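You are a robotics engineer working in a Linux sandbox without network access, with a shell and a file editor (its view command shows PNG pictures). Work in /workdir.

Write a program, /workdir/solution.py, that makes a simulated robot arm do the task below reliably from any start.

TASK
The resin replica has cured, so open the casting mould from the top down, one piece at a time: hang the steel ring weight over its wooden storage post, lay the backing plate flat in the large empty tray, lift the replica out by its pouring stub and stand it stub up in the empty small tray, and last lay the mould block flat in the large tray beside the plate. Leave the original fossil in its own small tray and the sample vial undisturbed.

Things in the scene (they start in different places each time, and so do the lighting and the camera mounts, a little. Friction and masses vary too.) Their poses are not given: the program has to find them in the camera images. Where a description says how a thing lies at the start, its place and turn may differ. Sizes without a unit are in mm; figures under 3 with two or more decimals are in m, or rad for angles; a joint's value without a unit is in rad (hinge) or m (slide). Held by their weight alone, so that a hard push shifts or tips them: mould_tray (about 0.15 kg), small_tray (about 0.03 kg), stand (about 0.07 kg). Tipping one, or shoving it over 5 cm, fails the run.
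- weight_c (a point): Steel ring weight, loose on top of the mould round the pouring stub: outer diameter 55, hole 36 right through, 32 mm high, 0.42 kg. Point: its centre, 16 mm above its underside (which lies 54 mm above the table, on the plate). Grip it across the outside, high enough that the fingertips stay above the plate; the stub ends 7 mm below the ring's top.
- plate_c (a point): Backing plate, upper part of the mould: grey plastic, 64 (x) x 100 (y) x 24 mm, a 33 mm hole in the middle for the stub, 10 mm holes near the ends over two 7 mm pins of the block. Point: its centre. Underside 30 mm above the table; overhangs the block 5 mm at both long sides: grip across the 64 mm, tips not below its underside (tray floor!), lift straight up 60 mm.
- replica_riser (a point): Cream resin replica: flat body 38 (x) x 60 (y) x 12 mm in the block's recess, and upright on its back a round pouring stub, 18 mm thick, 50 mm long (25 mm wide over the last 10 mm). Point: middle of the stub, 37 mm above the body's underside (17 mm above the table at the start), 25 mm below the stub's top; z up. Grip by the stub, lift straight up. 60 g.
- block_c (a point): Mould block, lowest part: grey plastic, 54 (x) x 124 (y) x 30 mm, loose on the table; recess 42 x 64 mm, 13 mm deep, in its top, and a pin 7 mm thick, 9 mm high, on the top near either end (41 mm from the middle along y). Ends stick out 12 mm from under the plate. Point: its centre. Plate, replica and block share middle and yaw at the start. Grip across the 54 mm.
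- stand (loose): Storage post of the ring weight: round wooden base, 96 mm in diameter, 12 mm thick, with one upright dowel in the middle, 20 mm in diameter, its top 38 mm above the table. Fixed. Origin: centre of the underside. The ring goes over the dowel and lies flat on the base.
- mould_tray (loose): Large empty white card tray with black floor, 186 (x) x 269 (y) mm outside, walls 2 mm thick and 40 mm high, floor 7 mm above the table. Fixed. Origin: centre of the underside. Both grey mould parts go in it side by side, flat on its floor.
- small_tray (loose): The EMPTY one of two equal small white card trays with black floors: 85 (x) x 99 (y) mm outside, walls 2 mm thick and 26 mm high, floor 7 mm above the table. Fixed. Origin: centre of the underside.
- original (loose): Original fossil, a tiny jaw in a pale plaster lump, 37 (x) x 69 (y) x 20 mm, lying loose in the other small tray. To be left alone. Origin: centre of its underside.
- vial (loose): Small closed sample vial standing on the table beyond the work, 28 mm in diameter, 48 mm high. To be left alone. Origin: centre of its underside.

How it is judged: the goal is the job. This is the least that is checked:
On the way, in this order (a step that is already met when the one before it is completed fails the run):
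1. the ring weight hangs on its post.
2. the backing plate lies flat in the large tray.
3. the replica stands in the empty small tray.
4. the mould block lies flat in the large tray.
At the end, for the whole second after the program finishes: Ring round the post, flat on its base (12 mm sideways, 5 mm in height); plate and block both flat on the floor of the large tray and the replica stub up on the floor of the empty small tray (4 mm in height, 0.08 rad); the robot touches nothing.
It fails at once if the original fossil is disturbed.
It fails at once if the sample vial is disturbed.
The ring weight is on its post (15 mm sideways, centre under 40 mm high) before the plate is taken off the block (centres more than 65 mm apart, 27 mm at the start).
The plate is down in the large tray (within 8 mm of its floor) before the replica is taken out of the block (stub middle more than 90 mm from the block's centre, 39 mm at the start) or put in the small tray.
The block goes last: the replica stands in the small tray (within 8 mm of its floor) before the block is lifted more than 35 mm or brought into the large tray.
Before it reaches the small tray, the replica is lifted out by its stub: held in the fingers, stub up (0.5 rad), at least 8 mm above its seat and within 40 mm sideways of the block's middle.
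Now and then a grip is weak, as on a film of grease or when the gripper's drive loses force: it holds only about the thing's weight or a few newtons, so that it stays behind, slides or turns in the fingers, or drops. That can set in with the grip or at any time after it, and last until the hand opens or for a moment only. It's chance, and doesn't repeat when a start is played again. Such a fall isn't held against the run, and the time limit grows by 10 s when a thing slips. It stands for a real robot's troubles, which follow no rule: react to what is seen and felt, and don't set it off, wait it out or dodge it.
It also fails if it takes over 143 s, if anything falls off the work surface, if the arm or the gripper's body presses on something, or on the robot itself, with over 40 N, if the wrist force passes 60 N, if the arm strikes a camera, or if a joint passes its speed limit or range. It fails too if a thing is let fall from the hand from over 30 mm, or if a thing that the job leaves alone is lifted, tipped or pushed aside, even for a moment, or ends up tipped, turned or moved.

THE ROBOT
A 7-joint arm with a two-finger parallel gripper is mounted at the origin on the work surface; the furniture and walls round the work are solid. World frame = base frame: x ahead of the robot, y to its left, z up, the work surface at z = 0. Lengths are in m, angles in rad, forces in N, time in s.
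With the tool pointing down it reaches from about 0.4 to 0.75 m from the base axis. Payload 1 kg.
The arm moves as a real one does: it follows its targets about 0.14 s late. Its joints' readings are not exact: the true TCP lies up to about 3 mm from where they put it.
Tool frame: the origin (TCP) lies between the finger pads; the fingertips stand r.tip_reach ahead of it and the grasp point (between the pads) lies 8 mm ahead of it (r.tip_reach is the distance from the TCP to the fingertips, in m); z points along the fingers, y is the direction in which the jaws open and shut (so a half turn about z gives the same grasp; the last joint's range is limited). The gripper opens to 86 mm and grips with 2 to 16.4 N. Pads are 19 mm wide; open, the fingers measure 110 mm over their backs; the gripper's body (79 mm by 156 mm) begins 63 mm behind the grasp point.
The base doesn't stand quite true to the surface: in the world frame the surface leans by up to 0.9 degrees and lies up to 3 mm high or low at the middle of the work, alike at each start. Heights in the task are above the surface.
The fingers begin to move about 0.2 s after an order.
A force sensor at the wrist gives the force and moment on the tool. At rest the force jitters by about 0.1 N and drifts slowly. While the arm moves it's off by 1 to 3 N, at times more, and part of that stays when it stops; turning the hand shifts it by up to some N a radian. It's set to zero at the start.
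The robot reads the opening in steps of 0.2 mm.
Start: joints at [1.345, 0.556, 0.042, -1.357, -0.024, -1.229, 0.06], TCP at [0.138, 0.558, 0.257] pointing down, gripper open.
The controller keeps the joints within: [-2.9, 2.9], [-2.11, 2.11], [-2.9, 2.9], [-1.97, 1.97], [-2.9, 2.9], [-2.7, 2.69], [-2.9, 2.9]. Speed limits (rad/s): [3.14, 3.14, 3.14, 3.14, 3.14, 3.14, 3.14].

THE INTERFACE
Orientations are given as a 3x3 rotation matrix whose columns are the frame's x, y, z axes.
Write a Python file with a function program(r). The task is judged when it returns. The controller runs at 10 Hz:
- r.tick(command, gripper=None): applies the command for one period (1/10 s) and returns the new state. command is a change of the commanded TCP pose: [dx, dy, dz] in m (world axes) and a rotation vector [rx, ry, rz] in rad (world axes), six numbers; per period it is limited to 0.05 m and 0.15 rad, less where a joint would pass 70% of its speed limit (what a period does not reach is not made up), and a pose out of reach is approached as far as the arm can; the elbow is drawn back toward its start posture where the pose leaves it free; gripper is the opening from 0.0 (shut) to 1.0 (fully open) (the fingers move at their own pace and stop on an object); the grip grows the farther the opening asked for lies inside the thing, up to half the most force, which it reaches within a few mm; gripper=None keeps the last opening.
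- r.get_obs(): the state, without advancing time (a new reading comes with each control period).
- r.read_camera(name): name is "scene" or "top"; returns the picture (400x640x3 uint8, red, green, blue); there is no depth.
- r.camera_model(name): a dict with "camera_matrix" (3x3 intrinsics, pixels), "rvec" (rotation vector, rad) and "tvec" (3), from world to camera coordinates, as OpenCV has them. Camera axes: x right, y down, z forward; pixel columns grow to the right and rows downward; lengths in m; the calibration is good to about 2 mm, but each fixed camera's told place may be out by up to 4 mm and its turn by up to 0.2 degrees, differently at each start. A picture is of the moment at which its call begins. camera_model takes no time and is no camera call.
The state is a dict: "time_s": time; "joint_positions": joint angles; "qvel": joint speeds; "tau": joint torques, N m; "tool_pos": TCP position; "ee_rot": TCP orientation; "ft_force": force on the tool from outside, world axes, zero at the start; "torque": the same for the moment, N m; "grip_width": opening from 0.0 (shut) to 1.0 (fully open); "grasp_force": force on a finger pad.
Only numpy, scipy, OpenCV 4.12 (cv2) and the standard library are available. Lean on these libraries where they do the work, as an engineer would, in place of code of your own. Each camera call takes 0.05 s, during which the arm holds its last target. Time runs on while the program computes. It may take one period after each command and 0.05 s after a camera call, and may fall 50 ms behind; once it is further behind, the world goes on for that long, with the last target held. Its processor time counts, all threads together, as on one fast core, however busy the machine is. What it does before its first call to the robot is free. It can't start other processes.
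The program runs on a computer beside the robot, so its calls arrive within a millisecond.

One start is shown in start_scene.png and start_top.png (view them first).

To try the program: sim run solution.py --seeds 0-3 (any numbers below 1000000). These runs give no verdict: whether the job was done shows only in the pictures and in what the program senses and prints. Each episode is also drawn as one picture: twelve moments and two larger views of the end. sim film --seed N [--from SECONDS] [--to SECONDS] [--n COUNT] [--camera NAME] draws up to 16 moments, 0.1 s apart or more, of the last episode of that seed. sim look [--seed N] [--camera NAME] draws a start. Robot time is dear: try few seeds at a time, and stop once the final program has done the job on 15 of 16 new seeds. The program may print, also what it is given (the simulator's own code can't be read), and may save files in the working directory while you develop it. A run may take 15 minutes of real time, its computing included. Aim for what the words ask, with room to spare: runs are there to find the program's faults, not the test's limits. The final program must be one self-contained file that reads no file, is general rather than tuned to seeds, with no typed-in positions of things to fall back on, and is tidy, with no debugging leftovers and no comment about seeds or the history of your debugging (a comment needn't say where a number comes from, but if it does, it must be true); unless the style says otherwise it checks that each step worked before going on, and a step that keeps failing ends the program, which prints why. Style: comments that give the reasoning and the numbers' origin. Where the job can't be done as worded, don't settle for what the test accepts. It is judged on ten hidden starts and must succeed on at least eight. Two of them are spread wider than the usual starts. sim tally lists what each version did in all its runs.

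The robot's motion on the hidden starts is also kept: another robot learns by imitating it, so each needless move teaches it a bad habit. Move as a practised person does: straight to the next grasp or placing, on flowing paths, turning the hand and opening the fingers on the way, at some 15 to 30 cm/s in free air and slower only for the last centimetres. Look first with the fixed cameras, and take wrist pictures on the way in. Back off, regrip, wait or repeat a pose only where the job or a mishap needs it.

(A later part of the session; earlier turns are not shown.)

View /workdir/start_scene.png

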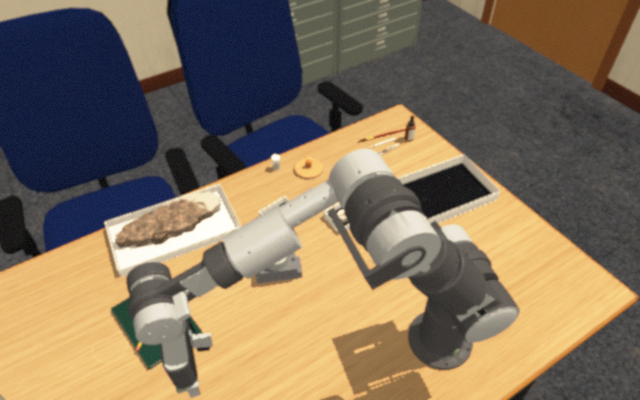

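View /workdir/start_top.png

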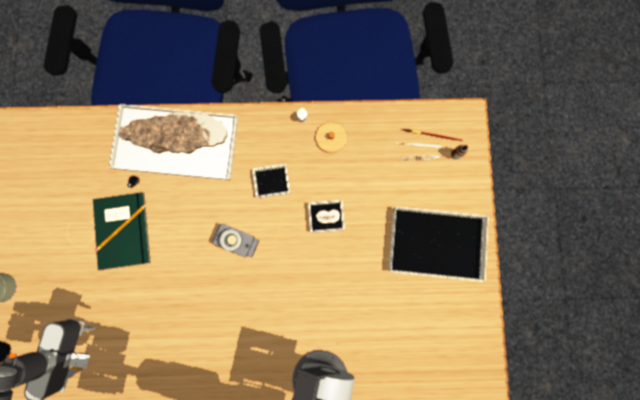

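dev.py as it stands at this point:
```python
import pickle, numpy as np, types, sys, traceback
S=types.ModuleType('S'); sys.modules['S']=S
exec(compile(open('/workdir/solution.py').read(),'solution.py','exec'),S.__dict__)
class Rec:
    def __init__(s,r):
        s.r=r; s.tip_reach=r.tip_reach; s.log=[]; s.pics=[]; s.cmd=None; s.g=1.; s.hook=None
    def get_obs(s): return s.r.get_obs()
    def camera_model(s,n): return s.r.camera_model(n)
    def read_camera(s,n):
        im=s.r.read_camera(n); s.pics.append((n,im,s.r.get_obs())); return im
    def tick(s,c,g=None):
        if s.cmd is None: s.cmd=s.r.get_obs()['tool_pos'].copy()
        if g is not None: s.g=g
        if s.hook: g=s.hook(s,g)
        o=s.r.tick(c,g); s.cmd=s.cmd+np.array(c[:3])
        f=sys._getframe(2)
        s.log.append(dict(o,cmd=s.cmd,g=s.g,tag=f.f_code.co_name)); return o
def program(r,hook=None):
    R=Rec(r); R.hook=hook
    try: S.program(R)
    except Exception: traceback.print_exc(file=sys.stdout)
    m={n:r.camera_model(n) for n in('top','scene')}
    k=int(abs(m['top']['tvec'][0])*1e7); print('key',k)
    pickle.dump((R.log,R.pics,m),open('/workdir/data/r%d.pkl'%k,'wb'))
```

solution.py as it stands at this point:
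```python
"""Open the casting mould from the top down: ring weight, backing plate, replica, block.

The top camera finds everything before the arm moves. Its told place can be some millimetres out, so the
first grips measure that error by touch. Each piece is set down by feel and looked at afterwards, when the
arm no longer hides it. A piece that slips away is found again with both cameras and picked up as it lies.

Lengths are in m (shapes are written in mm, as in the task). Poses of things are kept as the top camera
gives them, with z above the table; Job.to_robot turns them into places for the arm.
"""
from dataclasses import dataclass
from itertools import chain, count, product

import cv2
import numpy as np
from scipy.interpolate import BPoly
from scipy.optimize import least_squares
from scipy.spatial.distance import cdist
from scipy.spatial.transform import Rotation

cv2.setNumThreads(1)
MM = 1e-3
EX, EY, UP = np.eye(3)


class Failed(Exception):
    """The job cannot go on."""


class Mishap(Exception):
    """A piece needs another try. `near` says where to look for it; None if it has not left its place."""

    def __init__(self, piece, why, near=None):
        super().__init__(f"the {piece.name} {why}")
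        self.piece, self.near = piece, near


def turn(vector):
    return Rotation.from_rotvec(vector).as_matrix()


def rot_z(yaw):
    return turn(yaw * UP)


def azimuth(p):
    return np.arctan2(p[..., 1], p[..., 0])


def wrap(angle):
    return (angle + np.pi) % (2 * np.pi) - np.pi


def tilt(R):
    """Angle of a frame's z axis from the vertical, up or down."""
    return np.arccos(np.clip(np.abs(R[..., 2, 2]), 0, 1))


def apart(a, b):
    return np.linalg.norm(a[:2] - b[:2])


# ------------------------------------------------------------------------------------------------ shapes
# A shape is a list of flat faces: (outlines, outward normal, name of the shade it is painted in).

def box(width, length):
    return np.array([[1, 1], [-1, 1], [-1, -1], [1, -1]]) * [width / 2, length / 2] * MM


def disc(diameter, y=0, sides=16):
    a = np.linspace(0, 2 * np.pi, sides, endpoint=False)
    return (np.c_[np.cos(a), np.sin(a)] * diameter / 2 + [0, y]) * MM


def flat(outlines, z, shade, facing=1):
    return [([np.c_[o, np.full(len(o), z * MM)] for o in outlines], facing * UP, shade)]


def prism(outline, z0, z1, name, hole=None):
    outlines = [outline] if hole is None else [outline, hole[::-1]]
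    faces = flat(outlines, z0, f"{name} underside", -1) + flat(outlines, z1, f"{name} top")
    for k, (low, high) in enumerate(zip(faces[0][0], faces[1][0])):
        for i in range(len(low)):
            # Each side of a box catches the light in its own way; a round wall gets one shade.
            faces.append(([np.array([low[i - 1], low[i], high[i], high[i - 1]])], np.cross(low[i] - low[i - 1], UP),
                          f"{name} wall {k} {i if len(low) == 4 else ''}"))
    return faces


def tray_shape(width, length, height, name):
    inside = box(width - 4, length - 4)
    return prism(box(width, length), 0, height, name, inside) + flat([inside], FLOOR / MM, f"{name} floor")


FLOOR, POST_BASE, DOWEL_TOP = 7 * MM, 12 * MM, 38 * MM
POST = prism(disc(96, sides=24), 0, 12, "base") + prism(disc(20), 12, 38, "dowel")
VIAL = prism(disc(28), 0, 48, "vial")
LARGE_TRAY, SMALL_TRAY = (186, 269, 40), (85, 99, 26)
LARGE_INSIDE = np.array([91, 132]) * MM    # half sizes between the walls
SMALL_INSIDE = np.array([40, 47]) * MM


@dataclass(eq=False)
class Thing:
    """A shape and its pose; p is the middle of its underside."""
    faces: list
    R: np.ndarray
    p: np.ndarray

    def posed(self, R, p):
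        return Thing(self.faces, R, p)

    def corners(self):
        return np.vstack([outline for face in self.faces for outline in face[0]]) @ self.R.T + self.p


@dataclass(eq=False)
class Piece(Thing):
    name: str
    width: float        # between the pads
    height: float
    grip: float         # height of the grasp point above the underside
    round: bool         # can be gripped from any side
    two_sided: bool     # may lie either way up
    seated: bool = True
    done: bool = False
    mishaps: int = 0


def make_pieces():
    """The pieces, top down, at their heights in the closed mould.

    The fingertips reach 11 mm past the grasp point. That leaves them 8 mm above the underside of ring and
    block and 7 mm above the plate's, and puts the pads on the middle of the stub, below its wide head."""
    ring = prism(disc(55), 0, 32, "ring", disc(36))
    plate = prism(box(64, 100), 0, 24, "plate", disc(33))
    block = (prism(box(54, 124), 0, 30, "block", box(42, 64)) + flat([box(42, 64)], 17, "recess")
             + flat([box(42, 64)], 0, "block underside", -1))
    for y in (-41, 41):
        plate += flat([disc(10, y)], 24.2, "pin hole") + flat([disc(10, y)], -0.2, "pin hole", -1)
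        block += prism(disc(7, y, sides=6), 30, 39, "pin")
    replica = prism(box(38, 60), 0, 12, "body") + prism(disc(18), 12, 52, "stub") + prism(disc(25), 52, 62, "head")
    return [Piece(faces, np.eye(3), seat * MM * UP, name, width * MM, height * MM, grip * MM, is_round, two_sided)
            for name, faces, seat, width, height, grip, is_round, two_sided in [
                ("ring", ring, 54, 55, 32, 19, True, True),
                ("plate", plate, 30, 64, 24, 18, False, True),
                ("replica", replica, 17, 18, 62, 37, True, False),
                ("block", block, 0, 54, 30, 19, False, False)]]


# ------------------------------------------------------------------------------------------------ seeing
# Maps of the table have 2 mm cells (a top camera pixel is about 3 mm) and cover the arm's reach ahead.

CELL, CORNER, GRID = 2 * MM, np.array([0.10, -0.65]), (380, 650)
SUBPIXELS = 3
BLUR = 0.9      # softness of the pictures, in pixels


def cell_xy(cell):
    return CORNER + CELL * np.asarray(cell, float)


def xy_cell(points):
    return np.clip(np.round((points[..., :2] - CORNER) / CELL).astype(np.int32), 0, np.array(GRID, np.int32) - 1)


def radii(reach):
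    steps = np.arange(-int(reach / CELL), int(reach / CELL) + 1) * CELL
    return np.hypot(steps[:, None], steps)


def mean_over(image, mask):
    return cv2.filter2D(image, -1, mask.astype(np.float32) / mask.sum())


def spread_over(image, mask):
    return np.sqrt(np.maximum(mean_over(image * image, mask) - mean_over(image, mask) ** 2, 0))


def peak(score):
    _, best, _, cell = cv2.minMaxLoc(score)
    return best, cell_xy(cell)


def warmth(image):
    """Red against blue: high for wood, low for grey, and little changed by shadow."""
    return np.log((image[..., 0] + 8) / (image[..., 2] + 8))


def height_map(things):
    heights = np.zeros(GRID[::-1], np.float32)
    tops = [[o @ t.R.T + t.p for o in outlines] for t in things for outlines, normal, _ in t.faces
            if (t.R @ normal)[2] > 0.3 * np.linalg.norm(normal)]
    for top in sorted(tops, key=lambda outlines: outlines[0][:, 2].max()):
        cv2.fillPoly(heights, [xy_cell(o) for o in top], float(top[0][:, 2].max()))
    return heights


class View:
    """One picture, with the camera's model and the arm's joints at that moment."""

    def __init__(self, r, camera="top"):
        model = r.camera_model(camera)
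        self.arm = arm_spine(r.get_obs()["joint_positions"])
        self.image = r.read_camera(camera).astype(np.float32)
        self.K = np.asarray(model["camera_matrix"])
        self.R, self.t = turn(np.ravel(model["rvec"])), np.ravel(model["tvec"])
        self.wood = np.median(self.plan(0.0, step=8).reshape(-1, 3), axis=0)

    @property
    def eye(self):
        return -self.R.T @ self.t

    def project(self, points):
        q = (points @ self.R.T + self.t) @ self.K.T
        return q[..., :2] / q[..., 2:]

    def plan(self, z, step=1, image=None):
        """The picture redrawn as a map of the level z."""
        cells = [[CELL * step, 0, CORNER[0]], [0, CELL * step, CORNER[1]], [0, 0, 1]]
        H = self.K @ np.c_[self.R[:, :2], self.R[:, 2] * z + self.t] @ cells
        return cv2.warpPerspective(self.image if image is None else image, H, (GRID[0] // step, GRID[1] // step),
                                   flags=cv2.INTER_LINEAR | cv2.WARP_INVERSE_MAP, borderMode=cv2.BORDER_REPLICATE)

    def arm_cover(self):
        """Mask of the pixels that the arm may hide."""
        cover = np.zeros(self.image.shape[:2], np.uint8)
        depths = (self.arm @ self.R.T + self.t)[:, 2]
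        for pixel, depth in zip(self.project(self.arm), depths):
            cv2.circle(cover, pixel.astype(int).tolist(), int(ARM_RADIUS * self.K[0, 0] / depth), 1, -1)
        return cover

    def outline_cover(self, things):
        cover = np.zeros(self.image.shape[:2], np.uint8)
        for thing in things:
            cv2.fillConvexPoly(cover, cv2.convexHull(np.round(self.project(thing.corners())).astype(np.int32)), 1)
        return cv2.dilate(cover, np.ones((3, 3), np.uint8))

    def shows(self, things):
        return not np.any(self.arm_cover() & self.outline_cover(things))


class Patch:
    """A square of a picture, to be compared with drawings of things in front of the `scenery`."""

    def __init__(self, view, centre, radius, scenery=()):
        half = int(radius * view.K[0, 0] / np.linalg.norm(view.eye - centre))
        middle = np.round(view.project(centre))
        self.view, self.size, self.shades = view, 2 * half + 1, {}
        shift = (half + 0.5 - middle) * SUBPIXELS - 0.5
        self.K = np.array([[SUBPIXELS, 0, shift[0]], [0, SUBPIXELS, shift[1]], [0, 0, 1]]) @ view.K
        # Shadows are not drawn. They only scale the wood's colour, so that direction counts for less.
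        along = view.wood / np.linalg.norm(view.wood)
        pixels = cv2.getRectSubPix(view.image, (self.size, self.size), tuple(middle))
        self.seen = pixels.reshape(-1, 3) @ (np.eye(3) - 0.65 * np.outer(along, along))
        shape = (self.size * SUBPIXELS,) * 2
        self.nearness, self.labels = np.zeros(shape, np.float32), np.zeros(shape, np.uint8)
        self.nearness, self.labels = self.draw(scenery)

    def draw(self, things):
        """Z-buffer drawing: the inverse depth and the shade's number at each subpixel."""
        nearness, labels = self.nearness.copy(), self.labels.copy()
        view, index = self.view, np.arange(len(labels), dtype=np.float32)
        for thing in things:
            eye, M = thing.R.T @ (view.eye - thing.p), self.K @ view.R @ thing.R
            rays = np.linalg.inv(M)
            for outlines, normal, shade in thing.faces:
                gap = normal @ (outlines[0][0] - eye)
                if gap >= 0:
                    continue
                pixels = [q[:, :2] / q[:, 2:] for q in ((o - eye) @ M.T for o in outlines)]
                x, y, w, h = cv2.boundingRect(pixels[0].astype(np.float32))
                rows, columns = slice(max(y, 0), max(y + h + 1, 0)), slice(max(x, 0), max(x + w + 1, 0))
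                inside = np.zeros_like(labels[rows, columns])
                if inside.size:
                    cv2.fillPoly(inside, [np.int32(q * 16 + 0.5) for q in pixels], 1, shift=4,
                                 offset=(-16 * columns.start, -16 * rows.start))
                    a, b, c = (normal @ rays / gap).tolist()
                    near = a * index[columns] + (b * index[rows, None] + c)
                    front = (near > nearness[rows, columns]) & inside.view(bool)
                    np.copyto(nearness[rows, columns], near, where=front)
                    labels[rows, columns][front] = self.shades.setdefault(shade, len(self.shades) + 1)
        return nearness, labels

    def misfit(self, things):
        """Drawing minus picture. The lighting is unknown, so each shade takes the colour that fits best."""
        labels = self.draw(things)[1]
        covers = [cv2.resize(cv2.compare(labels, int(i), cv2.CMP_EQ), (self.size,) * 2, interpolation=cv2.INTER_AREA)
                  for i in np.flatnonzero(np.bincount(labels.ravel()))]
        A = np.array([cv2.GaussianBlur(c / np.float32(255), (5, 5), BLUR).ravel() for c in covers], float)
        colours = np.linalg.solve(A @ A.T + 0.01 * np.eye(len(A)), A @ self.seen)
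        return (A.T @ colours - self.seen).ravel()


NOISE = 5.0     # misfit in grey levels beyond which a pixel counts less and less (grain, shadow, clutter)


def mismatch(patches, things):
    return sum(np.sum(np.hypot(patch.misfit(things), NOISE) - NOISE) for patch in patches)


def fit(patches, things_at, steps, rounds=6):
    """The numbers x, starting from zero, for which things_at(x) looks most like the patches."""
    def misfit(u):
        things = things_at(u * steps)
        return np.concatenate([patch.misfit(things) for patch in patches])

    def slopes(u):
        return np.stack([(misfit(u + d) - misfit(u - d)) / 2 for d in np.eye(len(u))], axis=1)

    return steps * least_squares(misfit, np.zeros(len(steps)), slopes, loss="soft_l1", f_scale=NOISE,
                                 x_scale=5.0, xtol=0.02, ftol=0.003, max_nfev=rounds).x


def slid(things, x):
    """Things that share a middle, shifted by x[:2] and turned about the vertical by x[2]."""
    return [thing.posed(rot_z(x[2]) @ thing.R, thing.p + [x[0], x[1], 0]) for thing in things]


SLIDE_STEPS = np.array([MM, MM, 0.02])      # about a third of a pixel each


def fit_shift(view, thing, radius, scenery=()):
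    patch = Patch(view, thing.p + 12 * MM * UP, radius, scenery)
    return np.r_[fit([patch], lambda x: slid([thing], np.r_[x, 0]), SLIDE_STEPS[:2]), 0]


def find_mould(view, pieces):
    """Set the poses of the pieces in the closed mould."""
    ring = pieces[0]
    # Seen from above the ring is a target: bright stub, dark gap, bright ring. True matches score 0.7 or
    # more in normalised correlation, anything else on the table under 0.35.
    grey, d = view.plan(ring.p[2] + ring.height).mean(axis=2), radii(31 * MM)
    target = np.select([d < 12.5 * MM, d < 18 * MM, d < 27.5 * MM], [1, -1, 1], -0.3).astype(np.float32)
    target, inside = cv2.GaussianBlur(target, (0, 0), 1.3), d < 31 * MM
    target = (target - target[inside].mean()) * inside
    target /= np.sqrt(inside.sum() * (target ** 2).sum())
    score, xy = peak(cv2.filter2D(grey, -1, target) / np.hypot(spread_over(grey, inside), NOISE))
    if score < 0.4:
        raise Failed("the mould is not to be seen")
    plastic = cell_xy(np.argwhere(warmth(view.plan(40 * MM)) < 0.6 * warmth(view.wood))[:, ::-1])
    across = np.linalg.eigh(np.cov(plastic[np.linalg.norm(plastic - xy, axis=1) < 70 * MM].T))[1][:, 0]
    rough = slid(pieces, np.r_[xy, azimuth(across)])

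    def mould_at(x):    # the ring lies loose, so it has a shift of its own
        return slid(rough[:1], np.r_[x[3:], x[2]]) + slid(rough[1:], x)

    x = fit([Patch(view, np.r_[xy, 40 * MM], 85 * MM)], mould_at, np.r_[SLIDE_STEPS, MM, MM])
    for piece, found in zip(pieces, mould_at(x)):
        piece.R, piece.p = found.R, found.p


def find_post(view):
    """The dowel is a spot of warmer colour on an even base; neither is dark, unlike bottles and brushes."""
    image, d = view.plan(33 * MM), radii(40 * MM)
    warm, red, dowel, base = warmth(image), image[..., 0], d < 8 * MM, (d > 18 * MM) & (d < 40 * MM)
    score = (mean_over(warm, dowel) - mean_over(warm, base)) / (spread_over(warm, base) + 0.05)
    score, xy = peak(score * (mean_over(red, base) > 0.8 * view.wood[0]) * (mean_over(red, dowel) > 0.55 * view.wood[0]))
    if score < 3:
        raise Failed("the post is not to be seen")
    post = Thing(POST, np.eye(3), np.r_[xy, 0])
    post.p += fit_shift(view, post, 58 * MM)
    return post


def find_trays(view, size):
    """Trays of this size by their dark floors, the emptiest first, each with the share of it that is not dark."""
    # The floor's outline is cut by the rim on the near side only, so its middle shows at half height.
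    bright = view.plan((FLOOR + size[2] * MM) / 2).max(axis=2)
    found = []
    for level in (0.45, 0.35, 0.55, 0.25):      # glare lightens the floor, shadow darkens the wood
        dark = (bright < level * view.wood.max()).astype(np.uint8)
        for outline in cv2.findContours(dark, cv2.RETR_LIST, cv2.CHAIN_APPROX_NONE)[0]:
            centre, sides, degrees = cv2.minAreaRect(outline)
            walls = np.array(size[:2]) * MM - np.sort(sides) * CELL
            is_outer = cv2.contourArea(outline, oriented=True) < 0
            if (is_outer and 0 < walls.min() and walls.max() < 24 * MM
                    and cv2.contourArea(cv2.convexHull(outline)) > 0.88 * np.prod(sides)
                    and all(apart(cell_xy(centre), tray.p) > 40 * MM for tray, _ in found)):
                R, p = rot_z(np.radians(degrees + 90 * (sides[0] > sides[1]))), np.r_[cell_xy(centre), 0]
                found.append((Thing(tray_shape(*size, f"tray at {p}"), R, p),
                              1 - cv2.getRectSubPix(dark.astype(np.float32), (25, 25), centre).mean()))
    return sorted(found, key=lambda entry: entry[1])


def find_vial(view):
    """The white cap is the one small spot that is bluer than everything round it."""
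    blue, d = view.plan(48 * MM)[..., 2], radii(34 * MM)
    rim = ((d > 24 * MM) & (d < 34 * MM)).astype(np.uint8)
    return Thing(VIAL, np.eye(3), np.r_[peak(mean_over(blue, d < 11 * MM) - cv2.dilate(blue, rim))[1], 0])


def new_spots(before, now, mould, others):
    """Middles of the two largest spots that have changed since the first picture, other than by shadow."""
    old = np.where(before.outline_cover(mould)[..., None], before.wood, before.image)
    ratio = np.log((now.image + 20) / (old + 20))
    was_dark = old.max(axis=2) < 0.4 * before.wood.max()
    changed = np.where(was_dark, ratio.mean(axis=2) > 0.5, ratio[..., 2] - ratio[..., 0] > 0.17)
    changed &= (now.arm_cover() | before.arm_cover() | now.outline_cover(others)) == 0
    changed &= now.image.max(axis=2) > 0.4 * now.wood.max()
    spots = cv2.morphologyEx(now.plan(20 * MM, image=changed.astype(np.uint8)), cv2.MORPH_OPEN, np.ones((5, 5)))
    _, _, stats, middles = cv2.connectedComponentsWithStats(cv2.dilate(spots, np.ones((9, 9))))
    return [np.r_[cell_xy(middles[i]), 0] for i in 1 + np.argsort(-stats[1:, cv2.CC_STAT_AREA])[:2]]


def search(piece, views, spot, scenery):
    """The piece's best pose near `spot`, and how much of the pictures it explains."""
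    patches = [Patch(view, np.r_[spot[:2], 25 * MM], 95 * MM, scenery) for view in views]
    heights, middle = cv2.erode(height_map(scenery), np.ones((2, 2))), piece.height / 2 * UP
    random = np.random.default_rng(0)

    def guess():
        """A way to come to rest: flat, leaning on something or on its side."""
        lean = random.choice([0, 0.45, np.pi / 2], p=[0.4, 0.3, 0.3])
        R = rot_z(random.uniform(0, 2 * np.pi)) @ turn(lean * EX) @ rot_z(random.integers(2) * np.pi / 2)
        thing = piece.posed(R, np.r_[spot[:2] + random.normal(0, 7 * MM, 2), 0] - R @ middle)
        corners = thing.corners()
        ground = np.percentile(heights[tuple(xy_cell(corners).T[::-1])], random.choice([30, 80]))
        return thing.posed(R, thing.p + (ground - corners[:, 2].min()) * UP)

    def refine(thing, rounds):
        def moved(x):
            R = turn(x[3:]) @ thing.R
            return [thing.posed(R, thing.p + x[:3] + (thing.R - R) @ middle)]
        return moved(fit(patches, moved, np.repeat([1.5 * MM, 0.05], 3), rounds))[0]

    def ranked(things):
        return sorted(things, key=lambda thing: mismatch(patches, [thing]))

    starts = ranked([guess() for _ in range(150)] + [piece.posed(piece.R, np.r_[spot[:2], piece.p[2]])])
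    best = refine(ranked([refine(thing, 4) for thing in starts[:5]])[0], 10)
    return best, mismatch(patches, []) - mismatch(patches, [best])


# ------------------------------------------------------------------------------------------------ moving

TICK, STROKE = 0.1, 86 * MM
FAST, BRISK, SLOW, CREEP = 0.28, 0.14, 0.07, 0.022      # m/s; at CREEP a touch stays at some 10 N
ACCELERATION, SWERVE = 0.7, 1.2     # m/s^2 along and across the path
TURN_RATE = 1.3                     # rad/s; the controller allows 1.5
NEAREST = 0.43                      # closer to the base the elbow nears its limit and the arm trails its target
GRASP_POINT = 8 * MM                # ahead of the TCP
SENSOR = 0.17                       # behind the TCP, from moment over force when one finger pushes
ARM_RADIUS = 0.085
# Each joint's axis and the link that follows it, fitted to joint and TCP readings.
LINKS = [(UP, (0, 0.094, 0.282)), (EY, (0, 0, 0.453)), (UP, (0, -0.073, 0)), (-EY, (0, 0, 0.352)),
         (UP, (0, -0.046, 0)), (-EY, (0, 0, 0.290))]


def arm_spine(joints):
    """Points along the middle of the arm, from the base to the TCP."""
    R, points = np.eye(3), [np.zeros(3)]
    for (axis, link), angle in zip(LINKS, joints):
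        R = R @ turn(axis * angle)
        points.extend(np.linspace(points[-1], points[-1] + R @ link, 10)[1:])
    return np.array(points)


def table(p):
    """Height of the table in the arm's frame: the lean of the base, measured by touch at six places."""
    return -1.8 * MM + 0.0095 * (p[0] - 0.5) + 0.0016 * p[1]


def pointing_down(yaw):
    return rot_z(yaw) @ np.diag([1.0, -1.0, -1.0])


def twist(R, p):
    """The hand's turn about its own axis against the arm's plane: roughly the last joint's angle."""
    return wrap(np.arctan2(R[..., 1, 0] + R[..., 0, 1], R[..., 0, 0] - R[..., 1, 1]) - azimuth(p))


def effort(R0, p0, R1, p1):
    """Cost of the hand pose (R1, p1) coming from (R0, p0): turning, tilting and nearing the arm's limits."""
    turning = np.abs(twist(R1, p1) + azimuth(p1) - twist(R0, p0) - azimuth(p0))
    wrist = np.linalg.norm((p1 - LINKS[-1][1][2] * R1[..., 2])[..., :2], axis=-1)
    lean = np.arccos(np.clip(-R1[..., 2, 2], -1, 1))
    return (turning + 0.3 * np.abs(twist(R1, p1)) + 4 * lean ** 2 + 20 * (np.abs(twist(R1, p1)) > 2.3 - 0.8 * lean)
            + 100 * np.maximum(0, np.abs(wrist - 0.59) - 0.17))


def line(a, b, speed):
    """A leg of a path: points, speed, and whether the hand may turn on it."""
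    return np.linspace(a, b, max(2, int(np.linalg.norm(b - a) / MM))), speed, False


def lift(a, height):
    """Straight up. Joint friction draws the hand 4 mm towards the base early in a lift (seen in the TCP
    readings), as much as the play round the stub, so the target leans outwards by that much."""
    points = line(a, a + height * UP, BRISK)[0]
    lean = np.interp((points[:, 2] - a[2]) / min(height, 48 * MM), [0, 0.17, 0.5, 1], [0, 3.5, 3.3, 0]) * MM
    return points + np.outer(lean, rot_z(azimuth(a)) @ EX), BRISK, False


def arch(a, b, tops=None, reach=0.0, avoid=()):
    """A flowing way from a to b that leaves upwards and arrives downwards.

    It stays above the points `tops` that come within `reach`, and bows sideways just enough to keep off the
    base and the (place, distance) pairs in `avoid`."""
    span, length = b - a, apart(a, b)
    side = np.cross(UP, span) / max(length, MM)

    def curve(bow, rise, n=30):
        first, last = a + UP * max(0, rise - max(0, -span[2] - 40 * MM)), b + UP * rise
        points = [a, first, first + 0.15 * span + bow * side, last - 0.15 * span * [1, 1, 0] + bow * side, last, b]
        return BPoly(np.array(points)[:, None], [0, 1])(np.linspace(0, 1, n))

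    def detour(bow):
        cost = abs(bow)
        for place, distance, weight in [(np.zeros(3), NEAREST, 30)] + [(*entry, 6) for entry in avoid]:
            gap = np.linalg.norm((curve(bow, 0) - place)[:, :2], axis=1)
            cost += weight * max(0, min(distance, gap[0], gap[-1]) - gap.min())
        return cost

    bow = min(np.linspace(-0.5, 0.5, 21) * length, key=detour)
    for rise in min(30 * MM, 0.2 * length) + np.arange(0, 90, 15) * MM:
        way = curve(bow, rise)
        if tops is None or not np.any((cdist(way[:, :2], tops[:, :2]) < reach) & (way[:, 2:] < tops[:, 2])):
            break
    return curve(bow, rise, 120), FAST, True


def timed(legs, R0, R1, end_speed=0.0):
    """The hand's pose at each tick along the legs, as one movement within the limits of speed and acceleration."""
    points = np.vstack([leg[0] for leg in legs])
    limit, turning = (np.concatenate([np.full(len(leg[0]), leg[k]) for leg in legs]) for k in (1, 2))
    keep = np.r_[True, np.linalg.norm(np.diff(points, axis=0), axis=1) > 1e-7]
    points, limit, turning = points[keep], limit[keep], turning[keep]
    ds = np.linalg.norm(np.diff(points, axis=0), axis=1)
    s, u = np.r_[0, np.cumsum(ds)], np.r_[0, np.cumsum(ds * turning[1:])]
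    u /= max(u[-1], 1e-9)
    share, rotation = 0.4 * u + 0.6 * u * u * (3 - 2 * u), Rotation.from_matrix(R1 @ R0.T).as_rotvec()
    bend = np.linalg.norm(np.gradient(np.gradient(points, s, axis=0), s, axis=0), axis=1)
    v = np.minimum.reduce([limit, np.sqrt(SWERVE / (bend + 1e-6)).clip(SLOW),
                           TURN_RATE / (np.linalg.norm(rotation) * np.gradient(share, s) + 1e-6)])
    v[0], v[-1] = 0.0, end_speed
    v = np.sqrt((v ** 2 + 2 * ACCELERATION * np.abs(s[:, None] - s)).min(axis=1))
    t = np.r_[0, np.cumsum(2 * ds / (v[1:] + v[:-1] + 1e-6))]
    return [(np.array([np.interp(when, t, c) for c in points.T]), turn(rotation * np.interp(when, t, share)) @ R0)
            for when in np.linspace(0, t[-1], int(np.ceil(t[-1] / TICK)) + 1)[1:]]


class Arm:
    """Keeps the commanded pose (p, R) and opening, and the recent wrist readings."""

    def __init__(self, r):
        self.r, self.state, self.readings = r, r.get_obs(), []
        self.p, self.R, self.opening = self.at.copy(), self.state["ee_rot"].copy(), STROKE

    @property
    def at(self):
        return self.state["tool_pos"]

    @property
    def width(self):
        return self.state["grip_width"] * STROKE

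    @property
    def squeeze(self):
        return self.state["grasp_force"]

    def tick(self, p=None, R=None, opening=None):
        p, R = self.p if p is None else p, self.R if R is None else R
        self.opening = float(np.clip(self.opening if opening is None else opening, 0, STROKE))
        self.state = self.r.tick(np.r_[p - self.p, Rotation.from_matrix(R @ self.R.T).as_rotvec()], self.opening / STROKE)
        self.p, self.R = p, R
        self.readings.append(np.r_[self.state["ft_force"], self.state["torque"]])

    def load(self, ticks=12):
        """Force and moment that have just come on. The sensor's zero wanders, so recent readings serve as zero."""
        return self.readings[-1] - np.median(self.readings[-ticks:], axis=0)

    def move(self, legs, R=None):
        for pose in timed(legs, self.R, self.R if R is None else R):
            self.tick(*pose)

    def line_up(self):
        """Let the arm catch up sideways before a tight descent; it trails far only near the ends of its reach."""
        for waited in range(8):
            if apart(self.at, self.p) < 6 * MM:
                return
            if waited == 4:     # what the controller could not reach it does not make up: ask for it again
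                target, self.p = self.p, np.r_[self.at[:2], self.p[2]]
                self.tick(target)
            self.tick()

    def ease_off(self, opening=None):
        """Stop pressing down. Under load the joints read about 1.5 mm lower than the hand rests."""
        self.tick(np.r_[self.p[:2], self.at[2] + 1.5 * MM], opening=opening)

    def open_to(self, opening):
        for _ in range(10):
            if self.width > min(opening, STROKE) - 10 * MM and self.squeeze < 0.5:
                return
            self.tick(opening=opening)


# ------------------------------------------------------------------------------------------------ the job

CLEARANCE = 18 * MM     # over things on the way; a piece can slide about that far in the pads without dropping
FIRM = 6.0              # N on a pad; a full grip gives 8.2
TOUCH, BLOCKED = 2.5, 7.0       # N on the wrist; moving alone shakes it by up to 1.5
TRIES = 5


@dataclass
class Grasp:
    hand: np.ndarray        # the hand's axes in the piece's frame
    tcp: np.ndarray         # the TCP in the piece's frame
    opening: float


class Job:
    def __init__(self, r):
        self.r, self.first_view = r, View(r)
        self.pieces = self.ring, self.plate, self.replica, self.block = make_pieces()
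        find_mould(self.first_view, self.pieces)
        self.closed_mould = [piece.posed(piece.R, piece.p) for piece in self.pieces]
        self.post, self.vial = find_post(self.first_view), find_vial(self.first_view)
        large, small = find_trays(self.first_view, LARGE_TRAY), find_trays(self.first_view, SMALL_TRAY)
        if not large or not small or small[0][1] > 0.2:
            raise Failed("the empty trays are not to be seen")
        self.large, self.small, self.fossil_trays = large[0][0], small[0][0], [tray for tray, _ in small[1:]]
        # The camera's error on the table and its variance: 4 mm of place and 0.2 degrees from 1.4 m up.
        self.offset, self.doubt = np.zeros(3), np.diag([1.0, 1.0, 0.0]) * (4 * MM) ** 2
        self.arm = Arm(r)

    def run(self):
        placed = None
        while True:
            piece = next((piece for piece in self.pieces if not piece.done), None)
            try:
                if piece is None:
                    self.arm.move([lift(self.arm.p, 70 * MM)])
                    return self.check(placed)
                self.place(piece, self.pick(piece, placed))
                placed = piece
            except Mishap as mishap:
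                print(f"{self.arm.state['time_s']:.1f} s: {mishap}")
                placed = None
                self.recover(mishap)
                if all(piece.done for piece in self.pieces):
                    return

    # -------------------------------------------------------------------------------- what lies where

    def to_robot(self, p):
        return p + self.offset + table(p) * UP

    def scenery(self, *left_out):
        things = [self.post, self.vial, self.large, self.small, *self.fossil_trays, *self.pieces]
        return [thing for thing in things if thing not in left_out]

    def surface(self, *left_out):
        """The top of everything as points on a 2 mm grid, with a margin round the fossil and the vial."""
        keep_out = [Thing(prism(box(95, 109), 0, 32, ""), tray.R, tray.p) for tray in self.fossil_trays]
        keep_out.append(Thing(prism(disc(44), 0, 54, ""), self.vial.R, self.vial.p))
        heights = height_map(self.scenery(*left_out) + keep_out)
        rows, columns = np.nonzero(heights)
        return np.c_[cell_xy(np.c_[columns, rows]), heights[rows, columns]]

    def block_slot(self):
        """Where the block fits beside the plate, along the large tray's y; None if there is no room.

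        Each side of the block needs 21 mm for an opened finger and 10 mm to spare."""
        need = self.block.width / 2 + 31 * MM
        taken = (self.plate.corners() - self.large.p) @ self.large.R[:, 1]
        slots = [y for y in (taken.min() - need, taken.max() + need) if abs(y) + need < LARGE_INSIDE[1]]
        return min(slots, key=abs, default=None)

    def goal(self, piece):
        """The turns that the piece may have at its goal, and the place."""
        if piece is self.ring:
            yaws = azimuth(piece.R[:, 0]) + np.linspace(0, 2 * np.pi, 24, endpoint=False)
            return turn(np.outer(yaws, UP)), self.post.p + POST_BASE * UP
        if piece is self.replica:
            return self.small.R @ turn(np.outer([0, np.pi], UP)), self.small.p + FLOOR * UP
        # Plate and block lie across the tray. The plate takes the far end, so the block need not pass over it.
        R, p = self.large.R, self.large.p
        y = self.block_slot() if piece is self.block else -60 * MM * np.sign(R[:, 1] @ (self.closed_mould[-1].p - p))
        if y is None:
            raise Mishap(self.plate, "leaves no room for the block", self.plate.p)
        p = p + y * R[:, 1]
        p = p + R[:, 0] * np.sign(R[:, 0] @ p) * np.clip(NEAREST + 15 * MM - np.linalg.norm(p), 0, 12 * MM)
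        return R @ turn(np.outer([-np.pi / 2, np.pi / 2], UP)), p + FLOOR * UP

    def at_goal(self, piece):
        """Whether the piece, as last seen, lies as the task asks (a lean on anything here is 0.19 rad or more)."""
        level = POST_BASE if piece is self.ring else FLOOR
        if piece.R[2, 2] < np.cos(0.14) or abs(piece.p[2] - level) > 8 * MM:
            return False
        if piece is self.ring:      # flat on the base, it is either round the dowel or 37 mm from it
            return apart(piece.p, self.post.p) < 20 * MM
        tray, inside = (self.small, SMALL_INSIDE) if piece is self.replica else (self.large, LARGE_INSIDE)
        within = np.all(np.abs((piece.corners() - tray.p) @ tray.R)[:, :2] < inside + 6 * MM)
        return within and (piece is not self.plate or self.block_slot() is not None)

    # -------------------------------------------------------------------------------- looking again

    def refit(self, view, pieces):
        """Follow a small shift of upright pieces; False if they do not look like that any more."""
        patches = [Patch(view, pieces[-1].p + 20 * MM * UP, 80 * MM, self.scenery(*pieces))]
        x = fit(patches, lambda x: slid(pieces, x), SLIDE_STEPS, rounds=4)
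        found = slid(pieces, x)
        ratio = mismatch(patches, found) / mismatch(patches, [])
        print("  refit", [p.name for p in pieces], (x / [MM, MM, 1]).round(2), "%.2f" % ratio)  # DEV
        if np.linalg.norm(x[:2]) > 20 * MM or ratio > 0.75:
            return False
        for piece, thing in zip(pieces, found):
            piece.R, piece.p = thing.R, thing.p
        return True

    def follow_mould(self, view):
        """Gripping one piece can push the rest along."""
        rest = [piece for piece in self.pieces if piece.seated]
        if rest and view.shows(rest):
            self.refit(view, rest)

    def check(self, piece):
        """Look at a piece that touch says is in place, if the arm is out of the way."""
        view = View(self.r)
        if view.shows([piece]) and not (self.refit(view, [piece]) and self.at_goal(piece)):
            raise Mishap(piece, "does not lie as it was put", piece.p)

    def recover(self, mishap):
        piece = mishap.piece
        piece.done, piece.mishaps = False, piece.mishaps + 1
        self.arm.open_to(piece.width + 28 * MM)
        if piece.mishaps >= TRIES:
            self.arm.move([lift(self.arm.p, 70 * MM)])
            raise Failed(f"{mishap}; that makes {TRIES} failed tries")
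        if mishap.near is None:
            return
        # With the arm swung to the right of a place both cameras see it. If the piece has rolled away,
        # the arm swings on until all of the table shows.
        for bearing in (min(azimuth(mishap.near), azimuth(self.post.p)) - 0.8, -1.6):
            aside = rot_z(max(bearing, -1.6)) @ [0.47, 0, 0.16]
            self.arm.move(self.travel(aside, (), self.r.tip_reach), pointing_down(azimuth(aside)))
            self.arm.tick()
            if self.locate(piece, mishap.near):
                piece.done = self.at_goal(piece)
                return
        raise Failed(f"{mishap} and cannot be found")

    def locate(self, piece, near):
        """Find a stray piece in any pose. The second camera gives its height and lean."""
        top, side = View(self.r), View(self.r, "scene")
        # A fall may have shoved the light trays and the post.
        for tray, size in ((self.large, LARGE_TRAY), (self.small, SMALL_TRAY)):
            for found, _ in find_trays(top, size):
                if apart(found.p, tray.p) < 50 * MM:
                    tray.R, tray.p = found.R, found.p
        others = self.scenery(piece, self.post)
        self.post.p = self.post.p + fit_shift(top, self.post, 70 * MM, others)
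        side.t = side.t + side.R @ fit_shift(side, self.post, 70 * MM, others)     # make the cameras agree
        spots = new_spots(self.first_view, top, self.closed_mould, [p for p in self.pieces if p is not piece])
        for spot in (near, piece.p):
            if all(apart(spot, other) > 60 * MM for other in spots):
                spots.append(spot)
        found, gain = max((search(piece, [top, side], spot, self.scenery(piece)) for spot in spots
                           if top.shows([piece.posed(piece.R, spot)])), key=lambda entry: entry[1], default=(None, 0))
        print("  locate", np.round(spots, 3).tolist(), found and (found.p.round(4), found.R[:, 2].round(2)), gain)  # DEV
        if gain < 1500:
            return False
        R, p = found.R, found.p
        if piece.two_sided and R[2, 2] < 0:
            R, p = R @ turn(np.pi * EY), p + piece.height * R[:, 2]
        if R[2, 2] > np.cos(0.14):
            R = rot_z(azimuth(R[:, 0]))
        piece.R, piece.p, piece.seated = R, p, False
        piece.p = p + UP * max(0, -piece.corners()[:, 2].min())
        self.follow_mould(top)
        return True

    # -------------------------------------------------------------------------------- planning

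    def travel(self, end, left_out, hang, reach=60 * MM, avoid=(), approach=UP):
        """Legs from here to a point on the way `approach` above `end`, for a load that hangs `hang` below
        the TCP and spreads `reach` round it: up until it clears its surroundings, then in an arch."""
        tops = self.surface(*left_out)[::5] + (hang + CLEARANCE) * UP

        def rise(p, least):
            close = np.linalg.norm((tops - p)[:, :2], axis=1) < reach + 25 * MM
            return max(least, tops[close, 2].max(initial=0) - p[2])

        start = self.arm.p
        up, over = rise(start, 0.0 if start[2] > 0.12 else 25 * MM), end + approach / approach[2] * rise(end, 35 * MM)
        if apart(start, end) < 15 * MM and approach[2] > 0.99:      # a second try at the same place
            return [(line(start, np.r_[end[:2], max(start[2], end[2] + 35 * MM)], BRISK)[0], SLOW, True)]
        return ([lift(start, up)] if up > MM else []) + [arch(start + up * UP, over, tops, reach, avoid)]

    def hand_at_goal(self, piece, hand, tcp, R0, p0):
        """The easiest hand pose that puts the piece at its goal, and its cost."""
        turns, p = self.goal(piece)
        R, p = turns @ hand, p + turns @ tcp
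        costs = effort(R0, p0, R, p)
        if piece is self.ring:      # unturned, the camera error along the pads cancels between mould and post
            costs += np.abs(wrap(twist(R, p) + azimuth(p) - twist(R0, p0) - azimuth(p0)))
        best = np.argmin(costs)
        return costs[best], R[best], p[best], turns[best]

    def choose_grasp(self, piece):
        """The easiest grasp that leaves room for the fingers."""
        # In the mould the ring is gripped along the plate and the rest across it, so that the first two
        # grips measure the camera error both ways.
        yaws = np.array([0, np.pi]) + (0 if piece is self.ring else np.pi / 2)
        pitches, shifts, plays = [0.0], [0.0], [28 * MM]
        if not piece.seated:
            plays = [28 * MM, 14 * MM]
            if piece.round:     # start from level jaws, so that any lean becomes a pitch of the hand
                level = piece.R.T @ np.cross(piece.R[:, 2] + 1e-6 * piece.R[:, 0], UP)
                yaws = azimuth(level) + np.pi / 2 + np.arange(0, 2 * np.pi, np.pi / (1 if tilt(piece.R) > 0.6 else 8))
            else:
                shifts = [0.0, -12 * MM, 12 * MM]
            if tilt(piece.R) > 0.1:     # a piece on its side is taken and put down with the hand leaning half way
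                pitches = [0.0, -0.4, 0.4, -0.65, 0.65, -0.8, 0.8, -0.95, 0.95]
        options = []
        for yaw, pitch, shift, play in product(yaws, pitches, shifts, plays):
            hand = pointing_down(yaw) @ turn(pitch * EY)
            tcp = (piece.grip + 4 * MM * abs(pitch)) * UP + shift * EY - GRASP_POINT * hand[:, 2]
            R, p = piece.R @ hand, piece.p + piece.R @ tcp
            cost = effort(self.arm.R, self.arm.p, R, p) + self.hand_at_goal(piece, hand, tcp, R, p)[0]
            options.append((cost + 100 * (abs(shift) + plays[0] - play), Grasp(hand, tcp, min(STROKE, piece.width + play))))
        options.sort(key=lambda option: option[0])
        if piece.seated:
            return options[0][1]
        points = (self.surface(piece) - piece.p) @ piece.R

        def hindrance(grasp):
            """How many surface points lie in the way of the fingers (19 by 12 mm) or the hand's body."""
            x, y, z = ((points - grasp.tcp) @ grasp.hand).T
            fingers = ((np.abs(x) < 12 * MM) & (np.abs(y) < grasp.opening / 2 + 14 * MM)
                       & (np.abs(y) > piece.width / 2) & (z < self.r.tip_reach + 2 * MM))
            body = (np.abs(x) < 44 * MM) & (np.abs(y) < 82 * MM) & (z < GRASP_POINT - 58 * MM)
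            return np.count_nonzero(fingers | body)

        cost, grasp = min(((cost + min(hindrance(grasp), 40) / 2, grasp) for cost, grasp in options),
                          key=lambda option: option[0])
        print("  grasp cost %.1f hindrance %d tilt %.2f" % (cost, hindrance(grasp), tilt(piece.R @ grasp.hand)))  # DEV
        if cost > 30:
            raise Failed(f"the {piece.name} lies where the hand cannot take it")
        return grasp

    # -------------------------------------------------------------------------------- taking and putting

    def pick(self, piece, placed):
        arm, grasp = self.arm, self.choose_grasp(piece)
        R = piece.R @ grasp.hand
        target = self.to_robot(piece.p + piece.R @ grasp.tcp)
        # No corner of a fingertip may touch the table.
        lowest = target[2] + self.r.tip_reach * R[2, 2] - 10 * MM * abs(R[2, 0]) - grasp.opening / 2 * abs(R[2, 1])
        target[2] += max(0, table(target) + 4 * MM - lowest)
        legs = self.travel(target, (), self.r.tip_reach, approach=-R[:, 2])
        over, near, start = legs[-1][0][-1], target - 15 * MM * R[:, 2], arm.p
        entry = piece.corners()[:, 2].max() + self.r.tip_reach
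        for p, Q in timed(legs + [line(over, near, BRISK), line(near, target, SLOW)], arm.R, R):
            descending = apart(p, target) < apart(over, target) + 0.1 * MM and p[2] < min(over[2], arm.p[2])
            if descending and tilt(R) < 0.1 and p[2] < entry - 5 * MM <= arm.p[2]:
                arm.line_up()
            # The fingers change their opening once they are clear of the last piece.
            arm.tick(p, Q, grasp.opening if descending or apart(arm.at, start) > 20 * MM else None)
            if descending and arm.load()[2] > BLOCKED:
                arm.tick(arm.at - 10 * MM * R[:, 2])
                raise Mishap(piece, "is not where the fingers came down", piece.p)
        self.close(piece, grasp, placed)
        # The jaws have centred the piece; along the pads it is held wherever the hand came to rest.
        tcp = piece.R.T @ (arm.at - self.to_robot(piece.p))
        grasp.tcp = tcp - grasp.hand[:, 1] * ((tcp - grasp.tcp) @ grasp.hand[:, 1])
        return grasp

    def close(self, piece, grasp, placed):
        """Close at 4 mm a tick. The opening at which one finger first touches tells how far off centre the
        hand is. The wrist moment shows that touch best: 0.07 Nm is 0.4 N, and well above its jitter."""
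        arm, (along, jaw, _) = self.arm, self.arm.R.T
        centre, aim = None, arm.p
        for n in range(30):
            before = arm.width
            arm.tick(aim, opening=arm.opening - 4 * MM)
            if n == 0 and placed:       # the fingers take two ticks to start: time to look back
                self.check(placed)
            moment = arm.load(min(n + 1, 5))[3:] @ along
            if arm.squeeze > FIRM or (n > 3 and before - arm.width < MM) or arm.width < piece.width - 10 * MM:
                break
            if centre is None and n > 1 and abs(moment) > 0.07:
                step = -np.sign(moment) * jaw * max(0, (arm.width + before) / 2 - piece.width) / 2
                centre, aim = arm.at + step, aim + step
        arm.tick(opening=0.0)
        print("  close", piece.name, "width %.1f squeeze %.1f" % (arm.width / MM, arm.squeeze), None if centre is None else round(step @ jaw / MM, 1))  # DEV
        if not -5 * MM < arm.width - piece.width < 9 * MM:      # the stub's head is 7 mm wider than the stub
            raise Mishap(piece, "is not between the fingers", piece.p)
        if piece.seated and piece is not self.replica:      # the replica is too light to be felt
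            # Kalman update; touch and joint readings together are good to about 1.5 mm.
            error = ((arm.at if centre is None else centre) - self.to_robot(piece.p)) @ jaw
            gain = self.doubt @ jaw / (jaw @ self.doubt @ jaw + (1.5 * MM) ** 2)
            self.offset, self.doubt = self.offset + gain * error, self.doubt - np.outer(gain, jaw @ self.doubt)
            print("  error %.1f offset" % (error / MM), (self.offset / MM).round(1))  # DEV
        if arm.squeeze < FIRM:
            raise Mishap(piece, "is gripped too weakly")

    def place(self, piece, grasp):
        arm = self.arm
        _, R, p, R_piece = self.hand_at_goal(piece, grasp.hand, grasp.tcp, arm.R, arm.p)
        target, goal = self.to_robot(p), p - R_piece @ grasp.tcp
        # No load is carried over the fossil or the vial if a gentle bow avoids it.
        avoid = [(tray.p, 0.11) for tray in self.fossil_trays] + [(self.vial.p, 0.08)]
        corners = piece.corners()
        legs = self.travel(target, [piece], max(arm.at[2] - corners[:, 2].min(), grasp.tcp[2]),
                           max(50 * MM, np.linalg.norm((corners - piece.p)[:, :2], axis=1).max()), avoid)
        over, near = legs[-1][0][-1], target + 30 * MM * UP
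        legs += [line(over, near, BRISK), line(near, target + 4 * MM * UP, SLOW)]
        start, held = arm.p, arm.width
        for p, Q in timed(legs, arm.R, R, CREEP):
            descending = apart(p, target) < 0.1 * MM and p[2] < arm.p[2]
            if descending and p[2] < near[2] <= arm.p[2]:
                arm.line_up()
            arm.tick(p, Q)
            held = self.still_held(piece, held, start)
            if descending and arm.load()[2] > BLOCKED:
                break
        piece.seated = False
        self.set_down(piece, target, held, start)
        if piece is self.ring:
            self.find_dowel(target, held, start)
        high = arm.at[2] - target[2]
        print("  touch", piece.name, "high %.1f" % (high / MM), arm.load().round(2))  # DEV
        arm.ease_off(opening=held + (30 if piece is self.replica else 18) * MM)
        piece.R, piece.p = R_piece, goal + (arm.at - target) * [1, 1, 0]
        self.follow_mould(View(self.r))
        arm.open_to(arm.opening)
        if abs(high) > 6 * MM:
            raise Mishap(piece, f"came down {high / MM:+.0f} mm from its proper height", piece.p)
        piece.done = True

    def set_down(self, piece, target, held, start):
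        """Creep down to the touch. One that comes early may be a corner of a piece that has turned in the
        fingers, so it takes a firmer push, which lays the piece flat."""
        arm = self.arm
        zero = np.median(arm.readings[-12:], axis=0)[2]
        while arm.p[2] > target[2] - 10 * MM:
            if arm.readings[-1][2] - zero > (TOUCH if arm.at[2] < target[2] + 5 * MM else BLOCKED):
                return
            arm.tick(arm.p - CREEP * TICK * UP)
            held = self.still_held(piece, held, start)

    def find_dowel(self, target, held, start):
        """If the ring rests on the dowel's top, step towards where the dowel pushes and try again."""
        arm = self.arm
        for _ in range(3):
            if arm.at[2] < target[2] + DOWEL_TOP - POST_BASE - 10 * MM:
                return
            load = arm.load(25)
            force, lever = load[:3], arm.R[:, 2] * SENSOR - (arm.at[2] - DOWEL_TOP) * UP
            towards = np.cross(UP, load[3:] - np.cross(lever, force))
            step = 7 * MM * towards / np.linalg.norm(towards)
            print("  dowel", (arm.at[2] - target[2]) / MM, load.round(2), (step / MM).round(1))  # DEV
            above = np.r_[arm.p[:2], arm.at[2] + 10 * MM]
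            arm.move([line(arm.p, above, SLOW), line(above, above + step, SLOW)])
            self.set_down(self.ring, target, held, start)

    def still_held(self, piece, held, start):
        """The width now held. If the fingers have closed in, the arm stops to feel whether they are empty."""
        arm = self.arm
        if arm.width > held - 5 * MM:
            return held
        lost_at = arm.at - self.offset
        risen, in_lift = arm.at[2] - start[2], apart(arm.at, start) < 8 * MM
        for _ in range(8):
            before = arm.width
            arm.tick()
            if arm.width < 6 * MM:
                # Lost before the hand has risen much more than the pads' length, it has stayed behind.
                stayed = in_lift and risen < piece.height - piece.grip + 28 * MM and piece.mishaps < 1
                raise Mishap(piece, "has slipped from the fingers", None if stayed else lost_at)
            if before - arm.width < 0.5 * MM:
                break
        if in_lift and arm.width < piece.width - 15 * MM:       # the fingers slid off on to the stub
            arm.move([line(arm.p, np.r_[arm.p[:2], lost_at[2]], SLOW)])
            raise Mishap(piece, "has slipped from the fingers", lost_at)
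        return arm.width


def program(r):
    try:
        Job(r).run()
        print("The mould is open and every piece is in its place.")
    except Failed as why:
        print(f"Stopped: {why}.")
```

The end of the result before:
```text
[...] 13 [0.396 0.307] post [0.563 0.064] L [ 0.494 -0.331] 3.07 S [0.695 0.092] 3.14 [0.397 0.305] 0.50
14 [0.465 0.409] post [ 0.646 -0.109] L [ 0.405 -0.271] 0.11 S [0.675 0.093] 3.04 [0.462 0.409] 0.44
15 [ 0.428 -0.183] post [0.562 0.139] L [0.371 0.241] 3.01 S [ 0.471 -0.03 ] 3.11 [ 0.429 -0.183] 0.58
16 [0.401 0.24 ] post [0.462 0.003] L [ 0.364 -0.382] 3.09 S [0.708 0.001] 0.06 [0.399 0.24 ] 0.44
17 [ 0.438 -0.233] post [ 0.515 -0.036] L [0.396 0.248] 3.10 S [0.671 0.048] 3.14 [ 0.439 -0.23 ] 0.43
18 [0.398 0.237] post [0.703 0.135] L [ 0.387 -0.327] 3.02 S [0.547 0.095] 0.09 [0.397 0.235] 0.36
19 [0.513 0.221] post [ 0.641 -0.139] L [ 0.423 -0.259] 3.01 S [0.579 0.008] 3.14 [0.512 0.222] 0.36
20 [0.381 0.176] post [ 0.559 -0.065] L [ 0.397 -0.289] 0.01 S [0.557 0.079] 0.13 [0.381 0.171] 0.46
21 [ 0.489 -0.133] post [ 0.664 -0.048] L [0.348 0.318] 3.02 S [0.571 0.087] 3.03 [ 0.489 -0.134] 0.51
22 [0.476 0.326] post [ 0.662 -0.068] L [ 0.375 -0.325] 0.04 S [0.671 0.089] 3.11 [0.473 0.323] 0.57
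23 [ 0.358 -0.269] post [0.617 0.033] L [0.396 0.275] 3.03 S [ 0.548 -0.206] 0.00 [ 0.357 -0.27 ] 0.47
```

```bash
cd /workdir; sed -i 's/return -1.8 \* MM + 0.0095 \* (p\[0\] - 0.5) + 0.0016 \* p\[1\]/return -1.75 * MM + 0.0098 * (p[0] - 0.5) + 0.0017 * p[1]/; s/^SENSOR = 0.17 /SENSOR = 0.16 /' solution.py; sim run dev.py --seeds 3-6
```

```text
seed 3: ran (41.33 s, 0.28 s of it while the program computed)
  peaks (forces smoothed over 0.04 s; joint_speed as a share of its limit): {'wrist_N': 17.4, 'joint_speed': 0.49}
  printed:
      close ring width 56.0 squeeze 8.2 None
      error 0.7 offset [0.6 0.1 0. ]
    3.9 s: the ring has slipped from the fingers
      close ring width 55.3 squeeze 8.0 -3.4
      error -2.2 offset [-0.5 -0.1  0. ]
      touch ring high -0.1 [-1.580e+00  6.400e-01  1.164e+01  1.900e-01  5.700e-01 -1.000e-02]
      refit ['ring'] [-1.33  1.99  0.02] 0.28
      close plate width 64.4 squeeze 8.2 -6.3
      error -6.5 offset [-1.1  5.6  0. ]
      touch plate high -0.4 [-0.96  1.79  8.01  0.34  0.13  0.01]
      refit ['replica', 'block'] [-0.77 -1.87 -0.01] 0.12
      refit ['plate'] [-1.73  2.23 -0.02] 0.04
      close replica width 17.9 squeeze 8.2 None
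      touch replica high -0.3 [-0.73  0.67  3.43 -0.01  0.11 -0.01]
      refit ['block'] [-3.77 -0.83  0.  ] 0.09
      refit ['replica'] [-2.23  0.05 -0.  ] 0.30
      close block width 54.2 squeeze 8.2 None
      error 0.4 offset [-1.1  5.4  0. ]
    32.1 s: the block has slipped from the fingers
      close block width 54.2 squeeze 8.2 1.3
      error 2.1 offset [-1.   4.8  0. ]
      touch block high -0.3 [-1.11  2.09 12.53  0.41  0.17 -0.  ]
    The mould is open and every piece is in its place.
    key 133786
seed 4: ran (37.93 s, 0.28 s of it while the program computed)
  peaks (forces smoothed over 0.04 s; joint_speed as a share of its limit): {'wrist_N': 13.88, 'joint_speed': 0.44}
  printed:
      close ring width 56.0 squeeze 8.2 -5.3
      error -6.8 offset [5.3 2.6 0. ]
      touch ring high -0.2 [-0.52  0.12  3.48  0.04  0.04  0.  ]
      refit ['plate', 'replica', 'block'] [-0.23  0.09  0.  ] 0.10
      refit ['ring'] [ 3.15 -5.35  0.12] 0.49
      close plate width 64.4 squeeze 8.2 4.3
      error 4.7 offset [ 7.1 -1.1  0. ]
      touch plate high -0.3 [-1.99 -0.91  8.65  0.02  0.24  0.03]
      refit ['replica', 'block'] [ 0.16  0.82 -0.  ] 0.17
      refit ['plate'] [ 5.52 -2.79 -0.  ] 0.06
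      close replica width 17.9 squeeze 8.2 None
      touch replica high -0.5 [-1.02  0.64  6.5   0.07  0.13  0.  ]
      refit ['block'] [ 0.06  0.06 -0.  ] 0.12
      refit ['replica'] [ 0.86 -1.85  0.01] 0.34
      close block width 54.4 squeeze 8.2 None
      error 0.1 offset [ 7.1 -1.2  0. ]
      touch block high -0.7 [-1.56 -0.49  7.95  0.11  0.21  0.04]
    The mould is open and every piece is in its place.
    key 122458
seed 5: ran (36.13 s, 0.28 s of it while the program computed)
  peaks (forces smoothed over 0.04 s; joint_speed as a share of its limit): {'wrist_N': 15.31, 'joint_speed': 0.26}
  printed:
      close ring width 56.0 squeeze 8.2 -7.3
      error -6.9 offset [-0.4  6.1  0. ]
      touch ring high -0.0 [ 0.02  0.01  3.07  0.    0.08 -0.02]
      refit ['plate', 'replica', 'block'] [ 0.32  0.11 -0.01] 0.10
      refit ['ring'] [-2.31  4.44  0.04] 0.42
      close plate width 64.4 squeeze 8.2 None
      error 0.5 offset [0.  6.1 0. ]
      touch plate high 0.4 [-1.39  1.91  9.54  0.62  0.18  0.04]
      refit ['replica', 'block'] [ 0.12 -0.5  -0.  ] 0.15
      refit ['plate'] [-5.56  8.12  0.  ] 0.07
      close replica width 17.9 squeeze 8.2 None
      touch replica high -0.4 [-1.87  1.21 12.87  0.21  0.34 -0.02]
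      refit ['block'] [0. 0. 0.] 0.11
      refit ['replica'] [-1.97  3.33 -0.  ] 0.31
      close block width 54.4 squeeze 8.1 None
      error 0.6 offset [0.3 6.1 0. ]
      touch block high -0.5 [-1.07  1.07  7.    0.4   0.05  0.05]
    The mould is open and every piece is in its place.
    key 121310
seed 6: ran (39.41 s, 0.36 s of it while the program computed)
  peaks (forces smoothed over 0.04 s; joint_speed as a share of its limit): {'wrist_N': 16.62, 'joint_speed': 0.37}
  printed:
      close ring width 56.0 squeeze 8.2 None
      error -0.2 offset [-0.1  0.1  0. ]
      touch ring high -0.2 [-0.39  0.19  2.52 -0.01  0.03 -0.01]
      refit ['plate', 'replica', 'block'] [0. 0. 0.] 0.05
      refit ['ring'] [ 0.72 -2.76 -0.02] 0.33
      close plate width 64.4 squeeze 8.2 None
      error -0.4 offset [0.1 0.4 0. ]
      touch plate high -1.0 [-0.81 -0.05  8.09 -0.24  0.2  -0.02]
      refit ['replica', 'block'] [0. 0. 0.] 0.09
      refit ['plate'] [-0.24 -3.9   0.01] 0.06
      close replica width 17.9 squeeze 8.2 None
      touch replica high -1.3 [-0.3  -0.02  2.65  0.02  0.09  0.  ]
      refit ['block'] [ 0.26 -0.03 -0.  ] 0.05
      refit ['replica'] [ 0.25 -2.47  0.03] 0.23
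      close block width 54.4 squeeze 8.2 -1.3
      error -2.0 offset [0.7 1.1 0. ]
      touch block high -0.5 [-2.05  0.04 11.65 -0.1   0.38 -0.  ]
    The mould is open and every piece is in its place.
    key 158354
seed 3 drawn, picture: /workdir/pics/film_35_3.png
seed 4 drawn, picture: /workdir/pics/film_35_4.png
seed 5 drawn, picture: /workdir/pics/film_35_5.png
seed 6 drawn, picture: /workdir/pics/film_35_6.png
4 run
```

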